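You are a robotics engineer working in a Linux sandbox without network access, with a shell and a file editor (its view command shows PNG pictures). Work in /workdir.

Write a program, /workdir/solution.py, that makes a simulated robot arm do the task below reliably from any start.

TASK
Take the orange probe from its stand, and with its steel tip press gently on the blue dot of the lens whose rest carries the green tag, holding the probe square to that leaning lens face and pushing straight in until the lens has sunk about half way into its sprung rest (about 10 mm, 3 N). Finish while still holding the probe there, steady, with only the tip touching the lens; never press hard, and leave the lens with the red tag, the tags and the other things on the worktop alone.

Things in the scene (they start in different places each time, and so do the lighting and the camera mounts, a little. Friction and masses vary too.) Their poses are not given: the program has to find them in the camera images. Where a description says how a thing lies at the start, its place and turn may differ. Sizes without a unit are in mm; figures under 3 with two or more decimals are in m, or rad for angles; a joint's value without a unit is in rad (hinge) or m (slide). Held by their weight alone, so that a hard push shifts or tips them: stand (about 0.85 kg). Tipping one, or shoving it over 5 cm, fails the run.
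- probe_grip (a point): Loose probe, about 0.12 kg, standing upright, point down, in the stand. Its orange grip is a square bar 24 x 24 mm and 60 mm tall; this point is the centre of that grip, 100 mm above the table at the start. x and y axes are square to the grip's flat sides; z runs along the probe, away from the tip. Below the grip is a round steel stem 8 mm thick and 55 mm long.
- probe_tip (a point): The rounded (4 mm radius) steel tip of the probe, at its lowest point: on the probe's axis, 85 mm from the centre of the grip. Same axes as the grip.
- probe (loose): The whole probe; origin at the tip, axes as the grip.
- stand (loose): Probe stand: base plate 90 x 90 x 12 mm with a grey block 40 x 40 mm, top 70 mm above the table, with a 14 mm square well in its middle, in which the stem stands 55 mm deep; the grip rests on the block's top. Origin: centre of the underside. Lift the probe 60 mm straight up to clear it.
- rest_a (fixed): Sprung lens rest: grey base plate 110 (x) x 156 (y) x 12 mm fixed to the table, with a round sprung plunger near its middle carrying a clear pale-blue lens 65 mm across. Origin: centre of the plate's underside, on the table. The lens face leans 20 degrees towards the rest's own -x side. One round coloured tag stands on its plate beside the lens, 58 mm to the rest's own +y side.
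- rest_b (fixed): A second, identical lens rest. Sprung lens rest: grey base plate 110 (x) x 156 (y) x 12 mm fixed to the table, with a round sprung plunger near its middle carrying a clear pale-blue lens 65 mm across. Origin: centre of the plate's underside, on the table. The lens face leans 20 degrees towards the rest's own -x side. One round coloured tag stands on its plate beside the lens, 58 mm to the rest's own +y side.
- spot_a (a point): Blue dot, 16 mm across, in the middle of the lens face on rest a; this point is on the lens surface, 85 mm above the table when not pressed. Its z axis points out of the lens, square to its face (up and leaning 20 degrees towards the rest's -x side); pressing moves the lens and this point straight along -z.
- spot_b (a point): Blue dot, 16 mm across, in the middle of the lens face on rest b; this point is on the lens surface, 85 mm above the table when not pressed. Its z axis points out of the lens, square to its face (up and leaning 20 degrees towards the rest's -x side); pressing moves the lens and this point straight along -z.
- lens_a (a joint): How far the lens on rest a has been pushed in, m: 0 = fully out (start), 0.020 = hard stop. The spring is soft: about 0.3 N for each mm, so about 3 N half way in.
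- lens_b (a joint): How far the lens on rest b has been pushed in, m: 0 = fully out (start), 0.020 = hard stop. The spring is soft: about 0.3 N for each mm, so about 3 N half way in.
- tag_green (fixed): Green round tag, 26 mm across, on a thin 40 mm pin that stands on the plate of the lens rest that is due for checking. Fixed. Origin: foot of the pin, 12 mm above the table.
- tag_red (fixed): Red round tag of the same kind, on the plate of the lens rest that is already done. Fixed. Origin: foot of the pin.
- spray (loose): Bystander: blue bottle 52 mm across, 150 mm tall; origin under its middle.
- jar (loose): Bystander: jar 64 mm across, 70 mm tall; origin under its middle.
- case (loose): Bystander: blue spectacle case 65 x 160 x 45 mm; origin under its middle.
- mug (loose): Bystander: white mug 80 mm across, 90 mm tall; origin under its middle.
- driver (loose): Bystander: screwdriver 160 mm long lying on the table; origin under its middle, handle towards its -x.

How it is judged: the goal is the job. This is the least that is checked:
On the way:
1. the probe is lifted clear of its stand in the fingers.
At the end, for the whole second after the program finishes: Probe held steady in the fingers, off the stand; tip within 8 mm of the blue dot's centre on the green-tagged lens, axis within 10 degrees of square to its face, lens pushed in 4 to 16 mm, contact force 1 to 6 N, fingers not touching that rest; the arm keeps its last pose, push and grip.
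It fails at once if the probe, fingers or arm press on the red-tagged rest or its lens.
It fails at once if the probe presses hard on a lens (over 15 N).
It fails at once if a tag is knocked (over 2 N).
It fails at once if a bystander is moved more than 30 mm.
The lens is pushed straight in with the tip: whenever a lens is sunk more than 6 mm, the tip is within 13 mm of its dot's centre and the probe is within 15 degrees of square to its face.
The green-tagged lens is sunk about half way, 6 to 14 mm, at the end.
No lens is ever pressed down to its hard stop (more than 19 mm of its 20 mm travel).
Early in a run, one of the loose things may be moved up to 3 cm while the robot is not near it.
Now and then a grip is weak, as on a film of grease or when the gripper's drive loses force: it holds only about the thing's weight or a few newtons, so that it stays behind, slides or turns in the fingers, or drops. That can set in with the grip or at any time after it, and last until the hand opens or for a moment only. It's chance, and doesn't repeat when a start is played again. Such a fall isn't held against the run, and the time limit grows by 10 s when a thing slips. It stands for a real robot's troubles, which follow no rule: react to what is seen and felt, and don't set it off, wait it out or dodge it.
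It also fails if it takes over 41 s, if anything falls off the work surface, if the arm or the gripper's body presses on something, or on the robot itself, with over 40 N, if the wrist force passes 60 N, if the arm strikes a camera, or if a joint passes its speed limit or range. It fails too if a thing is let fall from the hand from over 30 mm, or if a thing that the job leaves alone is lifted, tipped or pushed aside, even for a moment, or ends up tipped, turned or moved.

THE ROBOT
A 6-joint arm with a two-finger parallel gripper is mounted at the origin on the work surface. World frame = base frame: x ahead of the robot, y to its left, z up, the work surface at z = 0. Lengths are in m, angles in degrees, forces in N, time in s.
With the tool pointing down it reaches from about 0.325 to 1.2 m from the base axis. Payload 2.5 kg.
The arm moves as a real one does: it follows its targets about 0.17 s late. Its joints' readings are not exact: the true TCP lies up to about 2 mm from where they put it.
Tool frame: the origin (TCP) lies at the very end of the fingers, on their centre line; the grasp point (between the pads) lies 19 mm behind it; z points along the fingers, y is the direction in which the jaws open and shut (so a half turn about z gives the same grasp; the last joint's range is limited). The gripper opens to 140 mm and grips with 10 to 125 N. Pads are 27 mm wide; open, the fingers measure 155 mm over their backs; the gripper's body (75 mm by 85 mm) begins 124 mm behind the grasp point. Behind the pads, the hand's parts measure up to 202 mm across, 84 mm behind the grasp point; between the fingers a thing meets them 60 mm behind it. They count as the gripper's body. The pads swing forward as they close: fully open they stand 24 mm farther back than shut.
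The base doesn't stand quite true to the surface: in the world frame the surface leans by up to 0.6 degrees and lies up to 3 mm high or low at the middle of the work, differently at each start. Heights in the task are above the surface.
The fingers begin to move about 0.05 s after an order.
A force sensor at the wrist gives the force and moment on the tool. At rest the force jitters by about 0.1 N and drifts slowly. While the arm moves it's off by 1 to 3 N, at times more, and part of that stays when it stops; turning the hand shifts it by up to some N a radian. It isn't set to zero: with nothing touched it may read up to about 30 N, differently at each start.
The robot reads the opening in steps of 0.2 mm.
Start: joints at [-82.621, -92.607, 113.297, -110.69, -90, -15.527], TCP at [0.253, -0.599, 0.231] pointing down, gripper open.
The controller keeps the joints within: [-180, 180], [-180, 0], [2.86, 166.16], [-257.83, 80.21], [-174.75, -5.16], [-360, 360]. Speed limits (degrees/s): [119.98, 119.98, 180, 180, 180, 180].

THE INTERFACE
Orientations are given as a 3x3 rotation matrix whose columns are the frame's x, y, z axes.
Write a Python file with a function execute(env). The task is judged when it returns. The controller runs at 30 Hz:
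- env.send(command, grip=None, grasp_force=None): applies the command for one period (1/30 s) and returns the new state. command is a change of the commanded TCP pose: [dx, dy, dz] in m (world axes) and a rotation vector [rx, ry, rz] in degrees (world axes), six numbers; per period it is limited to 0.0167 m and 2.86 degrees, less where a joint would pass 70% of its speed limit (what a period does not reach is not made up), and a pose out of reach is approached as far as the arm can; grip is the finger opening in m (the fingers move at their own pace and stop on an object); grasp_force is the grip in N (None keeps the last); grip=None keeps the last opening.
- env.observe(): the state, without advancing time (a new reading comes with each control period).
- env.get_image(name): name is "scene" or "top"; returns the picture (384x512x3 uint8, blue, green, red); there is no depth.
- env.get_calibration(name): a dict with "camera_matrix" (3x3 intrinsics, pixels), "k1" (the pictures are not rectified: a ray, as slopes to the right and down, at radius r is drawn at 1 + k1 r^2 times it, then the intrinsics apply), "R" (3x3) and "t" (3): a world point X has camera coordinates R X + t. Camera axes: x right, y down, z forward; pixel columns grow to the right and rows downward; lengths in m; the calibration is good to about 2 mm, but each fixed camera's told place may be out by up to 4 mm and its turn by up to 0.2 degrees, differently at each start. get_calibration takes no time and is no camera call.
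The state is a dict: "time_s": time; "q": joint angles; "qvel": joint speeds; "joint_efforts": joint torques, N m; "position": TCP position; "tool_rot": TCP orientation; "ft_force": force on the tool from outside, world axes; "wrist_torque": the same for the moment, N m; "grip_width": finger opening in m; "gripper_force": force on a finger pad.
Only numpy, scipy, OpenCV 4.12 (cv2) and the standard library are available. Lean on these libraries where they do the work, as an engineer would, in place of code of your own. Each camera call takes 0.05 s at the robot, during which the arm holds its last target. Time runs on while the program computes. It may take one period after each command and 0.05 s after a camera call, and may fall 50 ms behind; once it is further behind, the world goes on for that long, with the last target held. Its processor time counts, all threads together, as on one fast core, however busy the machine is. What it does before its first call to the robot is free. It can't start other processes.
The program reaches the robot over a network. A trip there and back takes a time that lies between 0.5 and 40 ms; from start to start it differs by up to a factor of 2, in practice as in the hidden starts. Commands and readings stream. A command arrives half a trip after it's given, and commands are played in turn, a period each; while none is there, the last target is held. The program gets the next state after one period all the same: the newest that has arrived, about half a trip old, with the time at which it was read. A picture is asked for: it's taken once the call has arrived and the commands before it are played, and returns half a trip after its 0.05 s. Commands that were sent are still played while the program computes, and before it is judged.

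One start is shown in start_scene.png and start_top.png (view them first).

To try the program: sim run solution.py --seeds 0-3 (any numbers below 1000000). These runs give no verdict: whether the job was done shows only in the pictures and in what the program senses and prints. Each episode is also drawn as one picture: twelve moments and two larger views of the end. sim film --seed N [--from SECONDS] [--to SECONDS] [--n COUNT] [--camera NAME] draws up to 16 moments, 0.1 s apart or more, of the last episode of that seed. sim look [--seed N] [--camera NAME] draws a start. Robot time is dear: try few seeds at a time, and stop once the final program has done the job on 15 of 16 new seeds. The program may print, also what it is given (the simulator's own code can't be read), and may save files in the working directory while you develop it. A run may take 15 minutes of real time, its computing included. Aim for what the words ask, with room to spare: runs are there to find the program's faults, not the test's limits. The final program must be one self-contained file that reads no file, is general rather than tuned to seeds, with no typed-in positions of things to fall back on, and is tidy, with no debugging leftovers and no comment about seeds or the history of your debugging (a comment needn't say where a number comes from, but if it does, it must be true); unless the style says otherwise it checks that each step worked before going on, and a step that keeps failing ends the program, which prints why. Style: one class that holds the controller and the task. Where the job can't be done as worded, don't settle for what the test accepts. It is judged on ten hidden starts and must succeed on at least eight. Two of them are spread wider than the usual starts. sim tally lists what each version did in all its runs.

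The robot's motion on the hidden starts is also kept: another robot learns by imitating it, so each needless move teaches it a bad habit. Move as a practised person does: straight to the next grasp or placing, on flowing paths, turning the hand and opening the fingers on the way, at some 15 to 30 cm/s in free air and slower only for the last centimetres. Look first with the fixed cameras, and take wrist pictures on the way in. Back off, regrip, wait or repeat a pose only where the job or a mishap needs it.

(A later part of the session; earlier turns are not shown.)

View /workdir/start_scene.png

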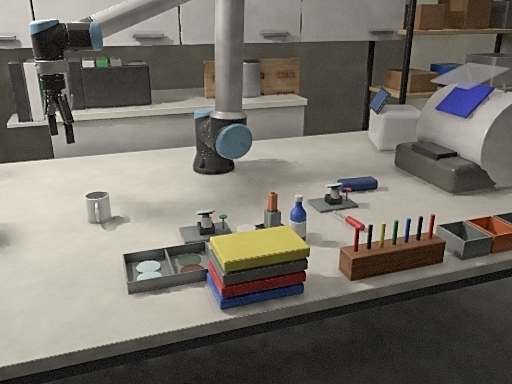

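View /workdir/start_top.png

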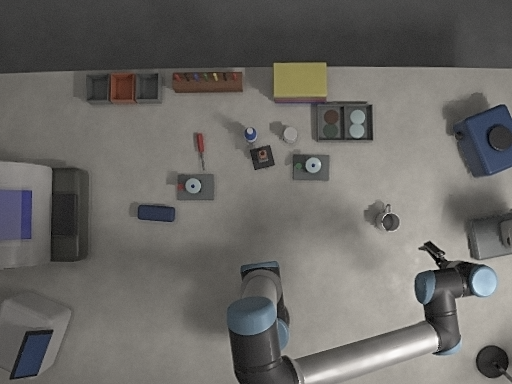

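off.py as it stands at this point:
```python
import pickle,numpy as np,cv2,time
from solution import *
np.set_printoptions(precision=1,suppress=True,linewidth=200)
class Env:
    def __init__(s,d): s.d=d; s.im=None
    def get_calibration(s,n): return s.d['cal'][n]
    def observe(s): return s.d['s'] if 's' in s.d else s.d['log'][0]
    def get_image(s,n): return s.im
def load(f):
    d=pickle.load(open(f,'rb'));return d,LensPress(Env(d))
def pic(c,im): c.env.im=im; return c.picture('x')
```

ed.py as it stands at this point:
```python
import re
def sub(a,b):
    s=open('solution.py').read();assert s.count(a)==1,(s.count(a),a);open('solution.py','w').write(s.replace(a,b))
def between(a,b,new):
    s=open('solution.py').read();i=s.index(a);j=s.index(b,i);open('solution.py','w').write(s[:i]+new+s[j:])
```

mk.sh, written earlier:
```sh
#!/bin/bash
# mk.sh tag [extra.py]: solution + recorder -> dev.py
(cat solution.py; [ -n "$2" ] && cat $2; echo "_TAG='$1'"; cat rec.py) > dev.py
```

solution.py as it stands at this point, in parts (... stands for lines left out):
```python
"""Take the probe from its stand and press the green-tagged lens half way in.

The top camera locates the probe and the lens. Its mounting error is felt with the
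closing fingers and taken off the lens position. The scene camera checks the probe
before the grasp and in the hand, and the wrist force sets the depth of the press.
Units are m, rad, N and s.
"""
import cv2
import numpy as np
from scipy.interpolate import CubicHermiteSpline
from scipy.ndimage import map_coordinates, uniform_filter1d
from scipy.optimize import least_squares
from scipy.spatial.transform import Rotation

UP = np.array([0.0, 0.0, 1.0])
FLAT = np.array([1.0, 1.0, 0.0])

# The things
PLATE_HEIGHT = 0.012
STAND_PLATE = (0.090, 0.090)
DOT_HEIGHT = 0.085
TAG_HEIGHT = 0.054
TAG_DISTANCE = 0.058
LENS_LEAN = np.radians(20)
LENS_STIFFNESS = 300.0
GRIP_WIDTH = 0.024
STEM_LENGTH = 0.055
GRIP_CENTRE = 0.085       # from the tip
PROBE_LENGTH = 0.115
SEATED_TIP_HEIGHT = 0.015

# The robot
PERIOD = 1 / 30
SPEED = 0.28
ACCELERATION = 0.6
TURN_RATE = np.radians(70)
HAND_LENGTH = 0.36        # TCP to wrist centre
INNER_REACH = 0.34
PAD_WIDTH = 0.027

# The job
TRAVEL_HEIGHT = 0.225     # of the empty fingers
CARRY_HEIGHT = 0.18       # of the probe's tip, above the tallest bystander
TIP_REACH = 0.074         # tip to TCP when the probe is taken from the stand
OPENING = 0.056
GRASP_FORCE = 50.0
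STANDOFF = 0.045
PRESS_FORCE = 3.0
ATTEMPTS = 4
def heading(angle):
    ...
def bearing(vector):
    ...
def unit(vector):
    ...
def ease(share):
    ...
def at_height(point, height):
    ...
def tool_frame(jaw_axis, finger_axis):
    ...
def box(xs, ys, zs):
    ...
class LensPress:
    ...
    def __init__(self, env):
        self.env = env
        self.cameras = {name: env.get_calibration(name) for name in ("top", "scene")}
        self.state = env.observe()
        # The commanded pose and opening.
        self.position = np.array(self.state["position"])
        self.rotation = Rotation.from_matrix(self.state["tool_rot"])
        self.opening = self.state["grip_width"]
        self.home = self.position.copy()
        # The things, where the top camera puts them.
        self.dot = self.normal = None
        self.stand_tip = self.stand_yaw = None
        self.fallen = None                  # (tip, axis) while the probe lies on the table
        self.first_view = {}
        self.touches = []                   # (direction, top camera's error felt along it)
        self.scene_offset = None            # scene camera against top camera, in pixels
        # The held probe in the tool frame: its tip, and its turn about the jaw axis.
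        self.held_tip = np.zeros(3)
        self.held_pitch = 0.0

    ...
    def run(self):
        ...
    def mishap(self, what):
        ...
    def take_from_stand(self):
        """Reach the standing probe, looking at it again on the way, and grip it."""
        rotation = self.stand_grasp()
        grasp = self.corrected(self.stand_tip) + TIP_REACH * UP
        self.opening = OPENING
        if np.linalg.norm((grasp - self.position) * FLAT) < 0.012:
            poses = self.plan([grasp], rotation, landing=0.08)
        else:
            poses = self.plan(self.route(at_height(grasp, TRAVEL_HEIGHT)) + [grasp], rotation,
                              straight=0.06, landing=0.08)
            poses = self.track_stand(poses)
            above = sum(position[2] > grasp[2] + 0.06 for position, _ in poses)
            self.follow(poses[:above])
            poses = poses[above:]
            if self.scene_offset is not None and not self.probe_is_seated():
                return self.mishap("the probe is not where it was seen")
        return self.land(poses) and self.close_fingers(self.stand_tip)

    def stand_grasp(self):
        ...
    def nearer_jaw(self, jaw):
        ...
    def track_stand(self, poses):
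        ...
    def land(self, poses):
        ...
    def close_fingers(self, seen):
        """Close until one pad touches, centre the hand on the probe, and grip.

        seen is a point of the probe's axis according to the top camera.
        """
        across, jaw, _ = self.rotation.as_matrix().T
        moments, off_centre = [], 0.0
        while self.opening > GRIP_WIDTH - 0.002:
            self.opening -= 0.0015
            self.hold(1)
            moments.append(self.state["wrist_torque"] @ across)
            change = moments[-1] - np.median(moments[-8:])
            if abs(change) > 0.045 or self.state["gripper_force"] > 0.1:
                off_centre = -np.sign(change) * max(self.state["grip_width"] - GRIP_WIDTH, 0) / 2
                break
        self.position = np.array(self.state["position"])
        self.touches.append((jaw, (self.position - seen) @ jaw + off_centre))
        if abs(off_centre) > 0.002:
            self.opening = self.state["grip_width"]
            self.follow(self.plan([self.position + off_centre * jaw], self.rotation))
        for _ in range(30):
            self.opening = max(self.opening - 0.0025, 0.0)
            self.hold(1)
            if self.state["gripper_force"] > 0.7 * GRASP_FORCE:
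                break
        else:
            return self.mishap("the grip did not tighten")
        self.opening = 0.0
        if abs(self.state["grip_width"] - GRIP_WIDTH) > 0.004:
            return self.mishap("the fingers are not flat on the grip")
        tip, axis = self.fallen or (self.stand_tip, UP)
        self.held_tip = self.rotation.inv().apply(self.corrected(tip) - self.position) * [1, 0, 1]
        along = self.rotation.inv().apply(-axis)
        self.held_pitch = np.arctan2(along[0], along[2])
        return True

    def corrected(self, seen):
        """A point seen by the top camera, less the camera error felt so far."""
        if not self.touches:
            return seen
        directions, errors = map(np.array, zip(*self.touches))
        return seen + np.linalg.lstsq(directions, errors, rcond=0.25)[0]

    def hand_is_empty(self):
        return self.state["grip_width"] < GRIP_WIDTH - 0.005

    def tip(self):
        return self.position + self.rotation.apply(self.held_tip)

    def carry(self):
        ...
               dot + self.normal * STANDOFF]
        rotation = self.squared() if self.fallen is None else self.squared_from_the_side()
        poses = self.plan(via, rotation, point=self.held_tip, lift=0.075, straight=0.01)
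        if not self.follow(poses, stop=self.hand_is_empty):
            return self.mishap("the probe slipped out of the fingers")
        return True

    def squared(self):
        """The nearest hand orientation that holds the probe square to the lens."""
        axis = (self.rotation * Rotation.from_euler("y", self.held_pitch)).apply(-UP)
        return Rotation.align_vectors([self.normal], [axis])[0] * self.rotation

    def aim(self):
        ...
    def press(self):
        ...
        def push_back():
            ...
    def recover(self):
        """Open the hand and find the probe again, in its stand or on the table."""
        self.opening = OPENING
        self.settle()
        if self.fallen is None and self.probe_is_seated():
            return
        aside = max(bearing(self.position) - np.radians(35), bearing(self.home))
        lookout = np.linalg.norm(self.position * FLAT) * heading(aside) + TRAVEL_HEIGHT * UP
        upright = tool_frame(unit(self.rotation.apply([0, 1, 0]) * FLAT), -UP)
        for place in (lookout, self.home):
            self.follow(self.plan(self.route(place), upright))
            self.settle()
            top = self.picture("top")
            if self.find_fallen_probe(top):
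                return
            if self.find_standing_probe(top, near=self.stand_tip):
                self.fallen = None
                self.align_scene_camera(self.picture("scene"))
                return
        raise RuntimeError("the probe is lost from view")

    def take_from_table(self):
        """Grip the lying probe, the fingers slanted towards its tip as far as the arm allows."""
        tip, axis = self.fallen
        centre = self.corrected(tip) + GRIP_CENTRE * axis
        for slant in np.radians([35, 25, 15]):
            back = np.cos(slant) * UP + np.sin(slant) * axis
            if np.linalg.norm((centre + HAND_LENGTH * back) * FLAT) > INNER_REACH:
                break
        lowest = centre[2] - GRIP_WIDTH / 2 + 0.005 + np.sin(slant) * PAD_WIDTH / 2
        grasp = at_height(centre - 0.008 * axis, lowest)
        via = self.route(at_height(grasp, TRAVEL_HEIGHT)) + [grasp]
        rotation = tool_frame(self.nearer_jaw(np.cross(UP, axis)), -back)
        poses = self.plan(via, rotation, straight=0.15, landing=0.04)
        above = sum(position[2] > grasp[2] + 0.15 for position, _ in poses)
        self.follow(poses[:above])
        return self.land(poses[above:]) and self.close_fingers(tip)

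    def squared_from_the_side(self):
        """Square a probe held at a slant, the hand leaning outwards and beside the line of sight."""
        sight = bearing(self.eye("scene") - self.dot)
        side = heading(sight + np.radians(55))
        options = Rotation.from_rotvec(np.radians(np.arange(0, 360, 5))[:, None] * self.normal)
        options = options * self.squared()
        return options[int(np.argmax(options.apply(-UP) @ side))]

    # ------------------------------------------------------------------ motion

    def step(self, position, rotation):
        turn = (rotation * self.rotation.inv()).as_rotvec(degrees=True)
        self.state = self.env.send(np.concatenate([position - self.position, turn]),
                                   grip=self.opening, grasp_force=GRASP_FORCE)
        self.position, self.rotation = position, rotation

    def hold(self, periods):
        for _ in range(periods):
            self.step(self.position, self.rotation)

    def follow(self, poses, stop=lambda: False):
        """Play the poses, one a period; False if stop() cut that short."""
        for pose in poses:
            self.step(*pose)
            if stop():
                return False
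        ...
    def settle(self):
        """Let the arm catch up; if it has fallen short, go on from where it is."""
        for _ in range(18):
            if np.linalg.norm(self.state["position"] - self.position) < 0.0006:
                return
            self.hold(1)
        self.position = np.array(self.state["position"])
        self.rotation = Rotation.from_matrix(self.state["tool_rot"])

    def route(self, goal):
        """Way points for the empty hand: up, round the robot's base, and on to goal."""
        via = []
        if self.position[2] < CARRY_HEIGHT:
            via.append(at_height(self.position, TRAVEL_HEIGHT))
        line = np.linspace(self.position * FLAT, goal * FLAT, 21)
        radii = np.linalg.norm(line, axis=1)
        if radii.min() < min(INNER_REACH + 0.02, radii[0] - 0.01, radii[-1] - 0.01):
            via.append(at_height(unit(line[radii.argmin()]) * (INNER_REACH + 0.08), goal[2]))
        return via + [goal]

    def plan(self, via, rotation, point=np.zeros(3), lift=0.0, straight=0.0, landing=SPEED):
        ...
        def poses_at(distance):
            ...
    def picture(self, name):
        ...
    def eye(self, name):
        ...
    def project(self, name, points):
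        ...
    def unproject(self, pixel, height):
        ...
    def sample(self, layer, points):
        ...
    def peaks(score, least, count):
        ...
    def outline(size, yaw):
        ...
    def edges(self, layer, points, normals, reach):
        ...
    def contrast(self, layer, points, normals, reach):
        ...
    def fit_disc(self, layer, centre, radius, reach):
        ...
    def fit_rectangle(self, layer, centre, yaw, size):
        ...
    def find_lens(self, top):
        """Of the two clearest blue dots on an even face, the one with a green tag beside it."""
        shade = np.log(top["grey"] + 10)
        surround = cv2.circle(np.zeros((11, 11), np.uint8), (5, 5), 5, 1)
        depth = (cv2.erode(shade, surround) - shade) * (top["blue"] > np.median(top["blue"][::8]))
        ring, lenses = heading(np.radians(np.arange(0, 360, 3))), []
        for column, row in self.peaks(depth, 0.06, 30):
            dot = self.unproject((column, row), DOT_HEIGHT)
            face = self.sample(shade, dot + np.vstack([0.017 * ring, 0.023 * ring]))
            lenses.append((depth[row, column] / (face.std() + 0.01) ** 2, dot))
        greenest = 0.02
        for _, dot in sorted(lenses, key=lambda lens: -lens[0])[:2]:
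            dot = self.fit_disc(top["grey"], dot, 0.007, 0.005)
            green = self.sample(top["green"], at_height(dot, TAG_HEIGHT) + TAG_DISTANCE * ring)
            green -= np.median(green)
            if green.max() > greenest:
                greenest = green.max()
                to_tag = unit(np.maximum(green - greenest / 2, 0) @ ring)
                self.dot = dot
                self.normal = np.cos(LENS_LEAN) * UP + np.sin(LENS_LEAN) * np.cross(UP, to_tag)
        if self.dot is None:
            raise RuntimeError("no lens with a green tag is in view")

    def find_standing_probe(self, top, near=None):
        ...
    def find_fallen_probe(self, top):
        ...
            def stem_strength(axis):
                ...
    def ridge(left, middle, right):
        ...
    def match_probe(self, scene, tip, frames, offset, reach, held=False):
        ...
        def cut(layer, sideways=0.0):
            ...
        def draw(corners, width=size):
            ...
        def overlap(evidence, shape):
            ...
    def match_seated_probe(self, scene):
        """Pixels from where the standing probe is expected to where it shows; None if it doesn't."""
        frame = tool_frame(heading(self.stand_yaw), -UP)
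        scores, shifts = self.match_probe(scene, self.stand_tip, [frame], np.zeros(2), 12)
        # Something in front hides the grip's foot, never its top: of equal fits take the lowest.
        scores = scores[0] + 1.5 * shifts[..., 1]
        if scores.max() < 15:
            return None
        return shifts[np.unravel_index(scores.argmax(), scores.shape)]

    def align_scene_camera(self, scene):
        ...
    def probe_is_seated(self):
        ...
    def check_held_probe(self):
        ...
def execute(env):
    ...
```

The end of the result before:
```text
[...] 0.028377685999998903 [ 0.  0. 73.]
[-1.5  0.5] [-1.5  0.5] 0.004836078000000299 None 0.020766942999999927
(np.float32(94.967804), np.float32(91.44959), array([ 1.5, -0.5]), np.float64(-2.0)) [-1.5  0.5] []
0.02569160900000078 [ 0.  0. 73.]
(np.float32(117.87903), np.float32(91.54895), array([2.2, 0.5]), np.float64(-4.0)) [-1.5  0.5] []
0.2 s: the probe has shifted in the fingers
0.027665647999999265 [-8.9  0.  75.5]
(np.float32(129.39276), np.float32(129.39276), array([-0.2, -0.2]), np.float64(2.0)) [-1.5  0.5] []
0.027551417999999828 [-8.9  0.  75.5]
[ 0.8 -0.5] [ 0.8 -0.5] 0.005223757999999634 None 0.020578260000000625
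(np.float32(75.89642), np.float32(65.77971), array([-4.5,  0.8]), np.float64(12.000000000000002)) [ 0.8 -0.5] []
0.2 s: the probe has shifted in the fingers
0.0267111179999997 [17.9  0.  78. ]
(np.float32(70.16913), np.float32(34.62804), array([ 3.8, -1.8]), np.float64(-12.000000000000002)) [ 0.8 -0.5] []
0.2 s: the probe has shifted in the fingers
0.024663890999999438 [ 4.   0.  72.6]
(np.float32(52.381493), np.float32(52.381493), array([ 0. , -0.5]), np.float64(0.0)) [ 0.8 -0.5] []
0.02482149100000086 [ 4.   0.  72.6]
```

```bash
cd /workdir; cat > logonly.py <<'E'

_chk=LensPress.check_held_probe
def _c(self):
    k=self.held_tip,self.held_pitch; _chk(self); self.held_tip,self.held_pitch=k
LensPress.check_held_probe=_c
E
cat >> rec.py <<'E'
_SN=[]
_chk2=LensPress.check_held_probe
def _c2(self):
    snap={k:(list(v) if isinstance(v,list) else v) for k,v in self.__dict__.items() if k not in('env','first_view','rotation')};snap['rotation']=self.rotation.as_matrix()
    _chk2(self); self.env.cal.setdefault('snaps',[]).append((len(self.env.pics)-1,snap,self.held_tip,self.held_pitch))
LensPress.check_held_probe=_c2
E
./mk.sh a logonly.py; sim run dev.py --seeds 3-8
```

```text
seed 3: ran (12.68 s)
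  peaks (forces smoothed over 0.04 s; joint_speed as a share of its limit): {'wrist_N': 3.41, 'joint_speed': 0.55}
  printed:
    (np.float32(66.014656), np.float32(66.014656), array([0.25, 1.25]), np.float64(2.0)) None [(array([-9.95819525e-01,  9.13426186e-02,  7.86029894e-21]), np.float64(0.0007408999834760269))]
    11.2 s: holding the lens with 2.9 N, about 10 mm in
    /workdir/data/a_0.04079.pkl
seed 4: ran (11.7 s)
  peaks (forces smoothed over 0.04 s; joint_speed as a share of its limit): {'wrist_N': 3.78, 'joint_speed': 0.39}
  printed:
    (np.float32(121.302284), np.float32(119.11769), array([0.75, 0.75]), np.float64(-4.0)) [-0.5 -2.5] [(array([-8.78075560e-01, -4.78522006e-01,  4.73077533e-21]), np.float64(-0.0019890204971114555))]
    10.2 s: holding the lens with 2.8 N, about 9 mm in
    /workdir/data/a_0.03874.pkl
seed 5: ran (13.27 s)
  peaks (forces smoothed over 0.04 s; joint_speed as a share of its limit): {'wrist_N': 4.24, 'joint_speed': 0.51}
  printed:
    4.3 s: the probe slipped out of the fingers
    (np.float32(106.9933), np.float32(106.7662), array([-1.  ,  0.25]), np.float64(4.0)) [-1.   0.5] [(array([-7.27794986e-01,  6.85794764e-01, -9.23594268e-22]), np.float64(-0.0036971959645591794)), (array([-7.27794986e-01,  6.85794764e-01,  1.83089862e-20]), np.float64(-0.0036706711245440425))]
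    11.8 s: holding the lens with 2.9 N, about 10 mm in
    /workdir/data/a_0.03850.pkl
seed 6: ran (10.31 s)
  peaks (forces smoothed over 0.04 s; joint_speed as a share of its limit): {'wrist_N': 3.3, 'joint_speed': 0.47}
  printed:
    (np.float32(125.31831), np.float32(123.795204), array([0.5 , 0.75]), np.float64(-6.000000000000001)) [ 0.25 -0.75] [(array([-9.34595290e-01, -3.55712866e-01, -5.16995268e-21]), np.float64(-0.0007247346270818355))]
    8.8 s: holding the lens with 2.9 N, about 10 mm in
    /workdir/data/a_0.01652.pkl
seed 7: ran (12.24 s)
  peaks (forces smoothed over 0.04 s; joint_speed as a share of its limit): {'wrist_N': 3.34, 'joint_speed': 0.37}
  printed:
    (np.float32(86.63339), np.float32(86.63339), array([-0.25,  0.5 ]), np.float64(2.0)) [ 1.5 -2. ] [(array([-9.93748922e-01,  1.11638166e-01, -7.30961192e-21]), np.float64(-0.000719731324332394))]
    10.7 s: holding the lens with 3.0 N, about 10 mm in
    /workdir/data/a_0.03504.pkl
seed 8: ran (10.37 s)
  peaks (forces smoothed over 0.04 s; joint_speed as a share of its limit): {'wrist_N': 2.95, 'joint_speed': 0.36}
  printed:
    (np.float32(66.64351), np.float32(66.64351), array([0.5 , 0.25]), np.float64(-2.0)) [0.75 1.25] [(array([-9.33259608e-01,  3.59202595e-01, -2.72883134e-21]), np.float64(3.728343758145307e-05))]
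    8.9 s: holding the lens with 2.8 N, about 9 mm in
    /workdir/data/a_0.00750.pkl
seed 3 drawn, picture: /workdir/pics/film_11_3.png
seed 4 drawn, picture: /workdir/pics/film_11_4.png
seed 5 drawn, picture: /workdir/pics/film_11_5.png
seed 6 drawn, picture: /workdir/pics/film_11_6.png
seed 7 drawn, picture: /workdir/pics/film_11_7.png
seed 8 drawn, picture: /workdir/pics/film_11_8.png
6 run
```

```bash
cd /workdir; sed '/^if __name__/,$d' /tmp/p.py > plt.py; cat > show.py <<'E'
from off import *
from plt import plot
import sys,glob,os
fs=sorted(glob.glob(f'data/{sys.argv[1]}_*.pkl'),key=os.path.getmtime);rows=[];pl=[]
for f in fs:
    d,c=load(f);P=d['pics'];top=pic(c,P[0][1]);c.find_lens(top);sn=d['cal'].get('snaps',[]);r=[]
    for k in (1,sn[-1][0] if sn else 1,-2,0,-1):
        n,im=P[k][:2];h=32 if n=='scene' else 16;w=h//2+ (0 if n=='scene' else 2);z=320/(2*h)
        u,v=c.project(n,c.dot+(c.normal*.065 if n=='scene' else 0)).astype(int);t=cv2.resize(im[v-h:v+h,u-w:u+w],None,fx=z,fy=z,interpolation=cv2.INTER_CUBIC)
        if n=='top':cv2.circle(t,tuple(((c.project(n,c.dot-c.normal*(.01 if k<0 else 0))-[u-w,v-h]+.5)*z).astype(int).tolist()),int(2*z),(0,255,255))
        r.append(t)
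    r=np.hstack(r);cv2.putText(r,f[5:-4],(2,12),0,.45,(0,0,255));rows.append(r)
    g=lambda k:np.array([l[k] for l in d['log']]);t=g('time_s');sp=np.r_[0,np.linalg.norm(np.diff(g('position'),axis=0),axis=1)/np.maximum(np.diff(t),1e-3)]
    pl.append(plot(t,np.c_[sp*20,g('gripper_force')/10,(g('ft_force')-g('ft_force')[0])@c.normal,g('grip_width')*50],-3,7,H=170,name=f))
if len(rows)%2:rows.append(rows[0]*0)
cv2.imwrite(f'/tmp/{sys.argv[1]}_end.png',np.vstack([np.hstack(rows[i:i+2]) for i in range(0,len(rows),2)]));cv2.imwrite(f'/tmp/{sys.argv[1]}_plot.png',np.vstack(pl))
E
python3 show.py a
```

View /tmp/a_end.png

View /tmp/a_plot.png

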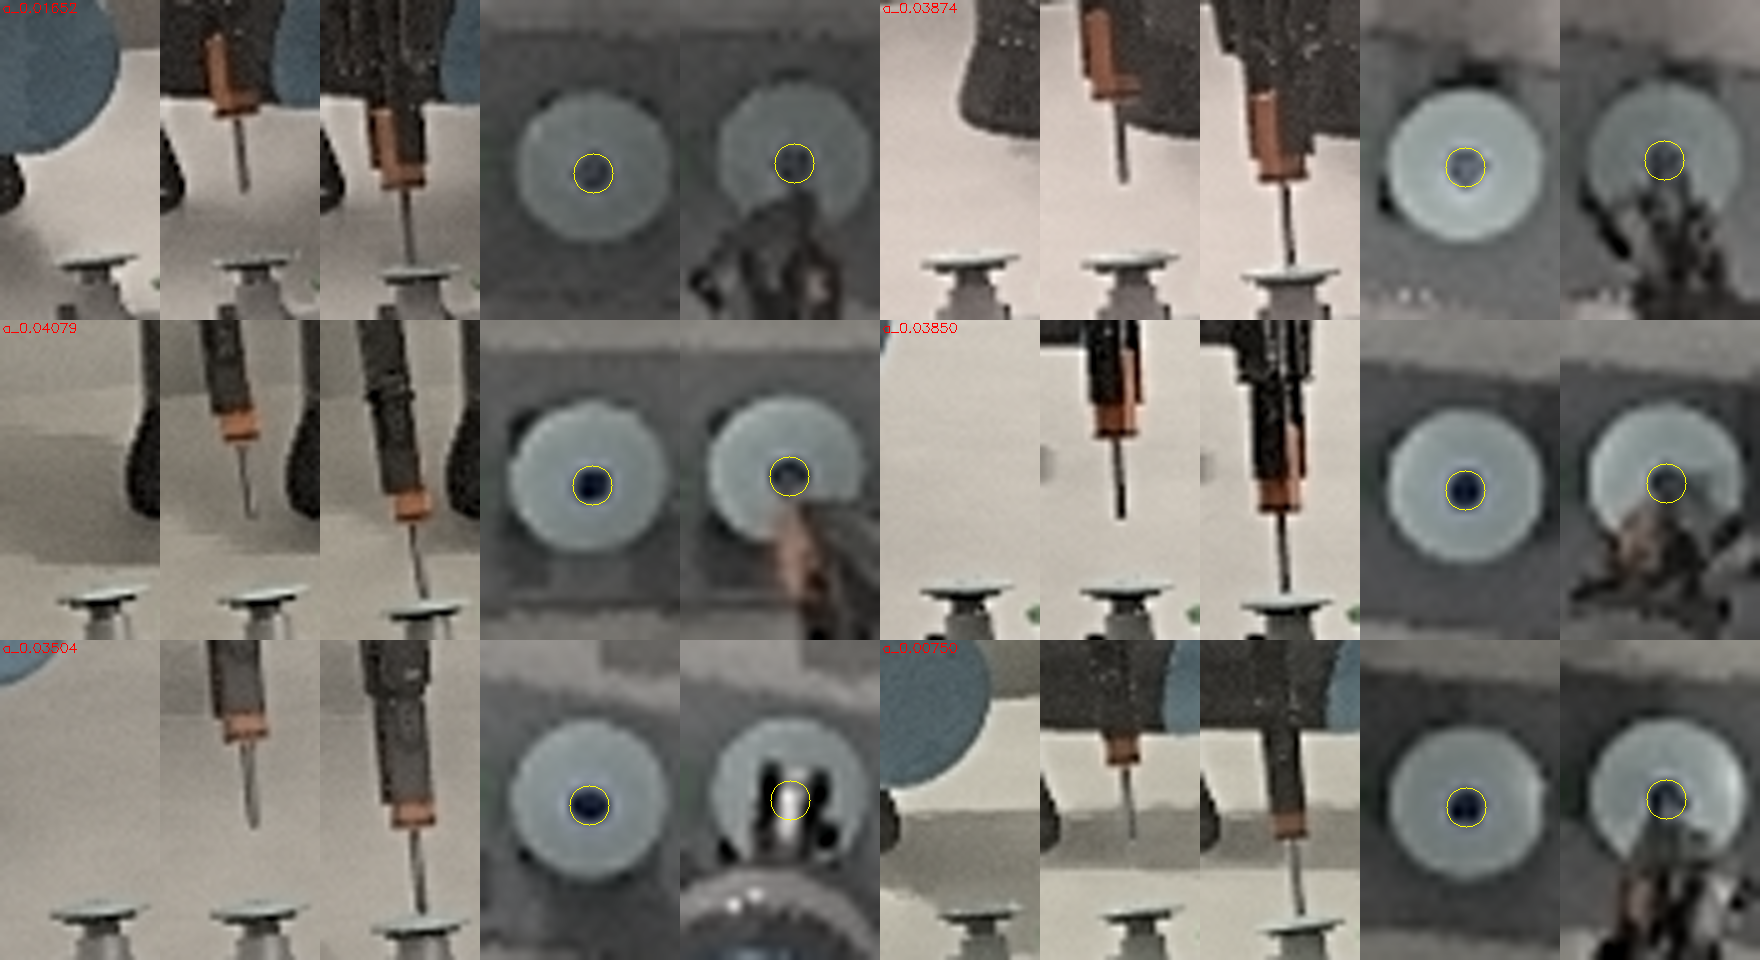

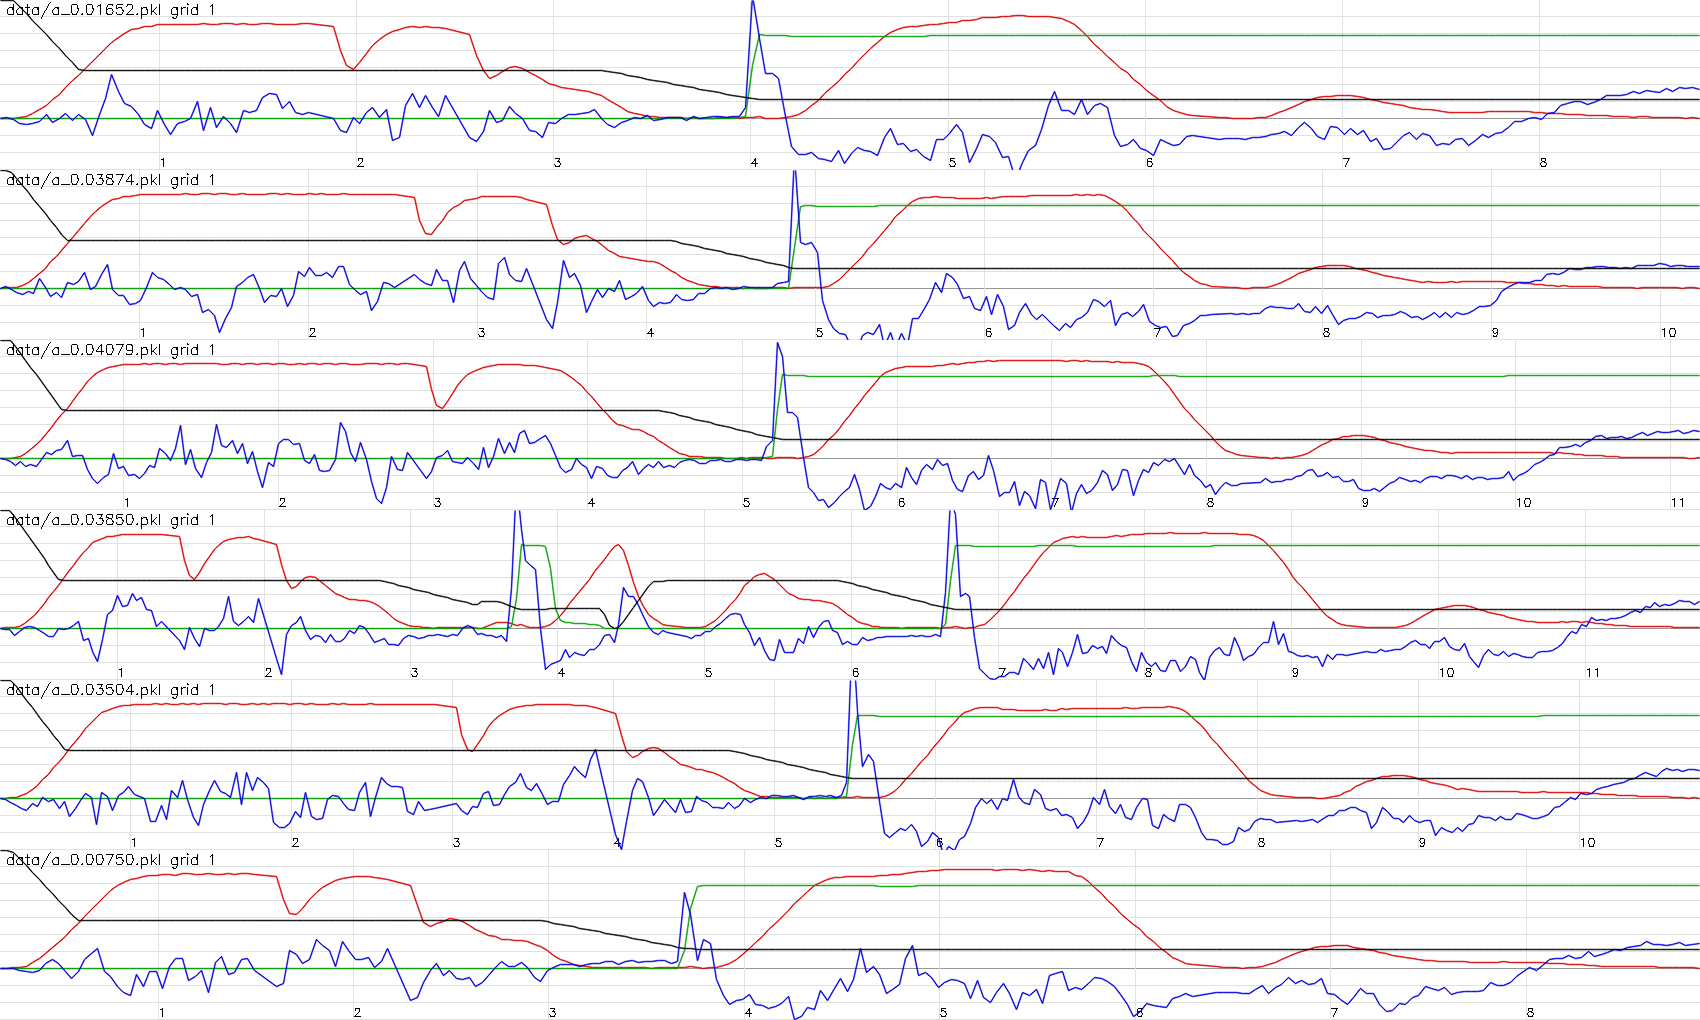

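```bash
cd /workdir; cat > e2.py <<'E'
from ed import *
sub('''        # Something in front hides the grip's foot, never its top: of equal fits take the lowest.
        scores = scores[0] + 1.5 * shifts[..., 1]
        if scores.max() < 15:
            return None
''','''        if np.ptp(scores) < 60:
            return None
        # Something in front hides the grip's foot before its top: of equal fits take the lowest.
        scores = scores[0] + 1.5 * shifts[..., 1]
''')
sub('''        self.touches = []                   # (direction, top camera's error felt along it)
''','''        self.posts = []                     # (top, radius) of the lenses and tags
        self.touches = {}                   # sighting: (direction, camera error felt along it)
''')
sub('self.touches.append((jaw, (self.position - seen) @ jaw + off_centre))','self.touches.setdefault(tuple(seen), (jaw, (self.position - seen) @ jaw + off_centre))')
sub('zip(*self.touches))','zip(*self.touches.values()))')
sub('''            if green.max() > greenest:
''','''            tag = at_height(dot, TAG_HEIGHT) + TAG_DISTANCE * ring[np.abs(green).argmax()]
            self.posts += [(dot + 0.012 * UP, LENS_RADIUS), (tag, TAG_RADIUS)]
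            if green.max() > greenest:
''')
sub('TAG_DISTANCE = 0.058\n','TAG_DISTANCE = 0.058\nTAG_RADIUS = 0.013\nLENS_RADIUS = 0.033\n')
sub('''        for _ in range(30):
            self.opening = max''','''        for _ in range(18):
            self.opening = max''')
sub('''            self.opening = self.state["grip_width"]
            self.follow(self.plan([self.position + off''','''            self.follow(self.plan([self.position + off''')
sub('''        if abs(self.state["grip_width"] - GRIP_WIDTH) > 0.004:
''','''        if not self.fingers_on_grip():
''')
between('    def hand_is_empty','    def squared(self)','''    def fingers_on_grip(self):
        return abs(self.state["grip_width"] - GRIP_WIDTH) < 0.004

    def hand_is_empty(self):
        return self.state["grip_width"] < GRIP_WIDTH - 0.004

    def grip_is_weak(self):
        return self.state["gripper_force"] < 0.4 * GRASP_FORCE

    def tip(self):
        return self.position + self.rotation.apply(self.held_tip)

    def carry(self):
        """Lift the probe straight up and bring it, in one arc, onto the lens's axis."""
        grasp, dot = self.position, self.corrected(self.dot)
        via = [at_height(self.tip(), CARRY_HEIGHT),
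               dot + self.normal * (CARRY_HEIGHT - DOT_HEIGHT) / self.normal[2],
               dot + self.normal * STANDOFF]
        rotation = self.squared() if self.fallen is None else self.squared_from_the_side()
        clear = grasp[2] + (0.075 if self.fallen is None else 0.11)

        def in_trouble():
            over_well = self.fallen is None and np.linalg.norm((self.position - grasp) * FLAT) < 0.001
            return self.hand_is_empty() or (over_well and self.grip_is_weak())

        for _ in range(ATTEMPTS):
            lift = max(clear - self.position[2], 0.001)
            poses = self.plan(via, rotation, point=self.held_tip, lift=lift, straight=0.01)
            if self.follow(poses, stop=in_trouble):
                return True
            if not self.hand_is_empty():
                self.settle()
            if self.hand_is_empty():
                return self.mishap("the probe slipped out of the fingers")
            if self.grip_is_weak():
                break
        # Back into the well, leaving room for however far the probe has slid.
        low = at_height(grasp, min(self.position[2], grasp[2] + 0.018))
        self.follow(self.plan([low], self.rotation, landing=0.06), stop=self.hand_is_empty)
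        self.settle()
        return self.mishap("the grip went weak")

''')
sub('''        self.opening = OPENING
        self.settle()
        if self.fallen is None and self.probe_is_seated():
            return
''','''        from_seat = self.position - self.corrected(self.stand_tip) - TIP_REACH * UP
        between_fingers = self.fingers_on_grip() and np.linalg.norm(from_seat) < 0.025
        self.opening = OPENING
        self.settle()
        if self.fallen is None and (between_fingers or self.probe_is_seated()):
            return
''')
sub('''            if np.linalg.norm(self.state["position"] - self.position) < 0.0006:
''','''            if (np.linalg.norm(self.state["position"] - self.position) < 0.0006
                    and self.state["grip_width"] > self.opening - 0.002):
''')
sub('"""Let the arm catch up; if it has fallen short, go on from where it is."""','"""Let arm and fingers catch up; if the arm has fallen short, go on from where it is."""')
between('    def take_from_table','    def squared_from_the_side','''    def take_from_table(self):
        """Grip the lying probe, the fingers slanted towards its tip as far as there is room."""
        tip, axis = self.fallen
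        self.opening = GRIP_WIDTH + 0.022
        for slant, along in product(np.radians([35, 25, 15]), (-0.008, 0.006)):
            back = np.cos(slant) * UP + np.sin(slant) * axis
            grasp = at_height(self.corrected(tip) + (GRIP_CENTRE + along) * axis,
                              0.006 + np.sin(slant) * PAD_WIDTH / 2)
            rotation = tool_frame(self.nearer_jaw(np.cross(UP, axis)), -back)
            if self.has_room(grasp, rotation):
                break
        else:
            raise RuntimeError("the probe has fallen where the hand has no room to take it")
        via = self.route(at_height(grasp, TRAVEL_HEIGHT)) + [grasp]
        poses = self.plan(via, rotation, straight=0.15, landing=0.03)
        above = sum(position[2] > grasp[2] + 0.15 for position, _ in poses)
        self.follow(poses[:above])
        if not self.land(poses[above:]):
            return False
        self.settle()
        return self.close_fingers(tip)

    def has_room(self, position, rotation):
        """Whether the arm reaches this pose, the hand clear of the lenses, tags and stand."""
        if np.linalg.norm((position - rotation.apply(HAND_LENGTH * UP)) * FLAT) < INNER_REACH:
            return False
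        span = np.linspace(-0.5, 0.5, 5)
        fingers = box(PAD_WIDTH * span, (self.opening + 0.016) * span, np.linspace(0, -0.06, 4))
        links = box(0.04 * span, (self.opening + 0.08) * span, np.linspace(-0.08, -0.14, 4))
        hand = position + rotation.apply(np.vstack([fingers, links]))
        block = (self.stand_tip + STEM_LENGTH * UP, 0.027)
        for top, radius in self.posts + [block]:
            offsets = hand - self.corrected(top)
            if np.any((offsets[:, 2] < 0.005) & (np.hypot(*offsets[:, :2].T) < radius + 0.004)):
                return False
        return True

''')
sub('import cv2\n','from itertools import product\n\nimport cv2\n')
sub('INNER_REACH = 0.34','INNER_REACH = 0.33')
sub('INNER_REACH + 0.02','INNER_REACH + 0.03');sub('INNER_REACH + 0.08','INNER_REACH + 0.09')
E
python3 e2.py
cat > inj.py <<'E'

_step=LensPress.step; _carry=LensPress.carry; _I={'n':None}
def _carry2(self):
    if _I['n'] is None: _I['n']=0
    return _carry(self)
def _step2(self,p,r):
    keep=self.opening
    if _I['n'] is not None:
        _I['n']+=1
        if 'at' not in _I and _WHEN(self,_I['n']): _I['at']=_I['n']
        if 'at' in _I and _I['n']<_I['at']+_LEN: self.opening=_OPEN
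    _step(self,p,r); self.opening=keep
LensPress.step=_step2; LensPress.carry=_carry2
E
(cat inj.py; echo "_WHEN=lambda s,n:n>36; _LEN=12; _OPEN=.0255") > i1.py; ./mk.sh d i1.py; sim run dev.py --seeds 9-11
```

```text
seed 9: ran (20.56 s)
  peaks (forces smoothed over 0.04 s; joint_speed as a share of its limit): {'wrist_N': 6.03, 'joint_speed': 0.68}
  printed:
    7.1 s: the probe slipped out of the fingers
    (np.float32(84.96785), np.float32(84.72075), array([1.25, 1.5 ]), np.float64(2.0000000000000027)) [-0.75 -0.75] {(np.float64(0.6189000355692839), np.float64(0.20665712608278092), np.float64(0.015)): (array([-7.02611405e-01,  7.11573759e-01,  5.13700763e-21]), np.float64(0.0019775054039953073)), (np.float64(0.26406966085329736), np.float64(-0.12760826127515892), np.float64(0.012)): (array([-9.49635799e-01,  3.13355305e-01, -5.49181908e-04]), np.float64(0.0022001775972218165))}
    19.1 s: holding the lens with 2.9 N, about 10 mm in
    /workdir/data/d_0.04811.pkl
seed 10: ran (20.75 s)
  peaks (forces smoothed over 0.04 s; joint_speed as a share of its limit): {'wrist_N': 3.84, 'joint_speed': 0.46}
  printed:
    7.0 s: the probe slipped out of the fingers
    (np.float32(108.94662), np.float32(108.94662), array([0.5, 1. ]), np.float64(0.0)) [ 1.25 -0.5 ] {(np.float64(0.6149881686563698), np.float64(0.1944713822992552), np.float64(0.015)): (array([-9.94285059e-01,  1.06757771e-01, -1.51727224e-21]), np.float64(5.987383617480341e-06)), (np.float64(0.5706327144335851), np.float64(-0.23235318176516168), np.float64(0.012)): (array([-9.96724937e-01,  8.08665539e-02,  5.55111512e-17]), np.float64(-0.0013854552541512956))}
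    19.3 s: holding the lens with 3.0 N, about 10 mm in
    /workdir/data/d_0.01097.pkl
seed 11: ran (27.07 s)
  peaks (forces smoothed over 0.04 s; joint_speed as a share of its limit): {'wrist_N': 6.77, 'joint_speed': 0.66}
  printed:
    5.3 s: the probe slipped out of the fingers
    12.1 s: the probe slipped out of the fingers
    (np.float32(103.67438), np.float32(103.02789), array([-1.  , -0.25]), np.float64(2.0000000000000027)) [-0.5  -0.25] {(np.float64(0.3856600316076048), np.float64(-0.30273747896371955), np.float64(0.015)): (array([-9.86378181e-01, -1.64493418e-01,  6.20222246e-21]), np.float64(-0.004463693134544524)), (np.float64(0.4224765650294178), np.float64(-0.1244249354999109), np.float64(0.012)): (array([-7.53788924e-01,  6.57116624e-01,  5.55111512e-17]), np.float64(-0.00285692905896424)), (np.float64(0.42366956377309284), np.float64(-0.12535099213402612), np.float64(0.012)): (array([-7.70097367e-01,  6.37926363e-01,  5.55111512e-17]), np.float64(-0.002932467710689748))}
    25.6 s: holding the lens with 2.9 N, about 10 mm in
    /workdir/data/d_0.05227.pkl
seed 9 drawn, picture: /workdir/pics/film_14_9.png
seed 10 drawn, picture: /workdir/pics/film_14_10.png
seed 11 drawn, picture: /workdir/pics/film_14_11.png
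3 run
```

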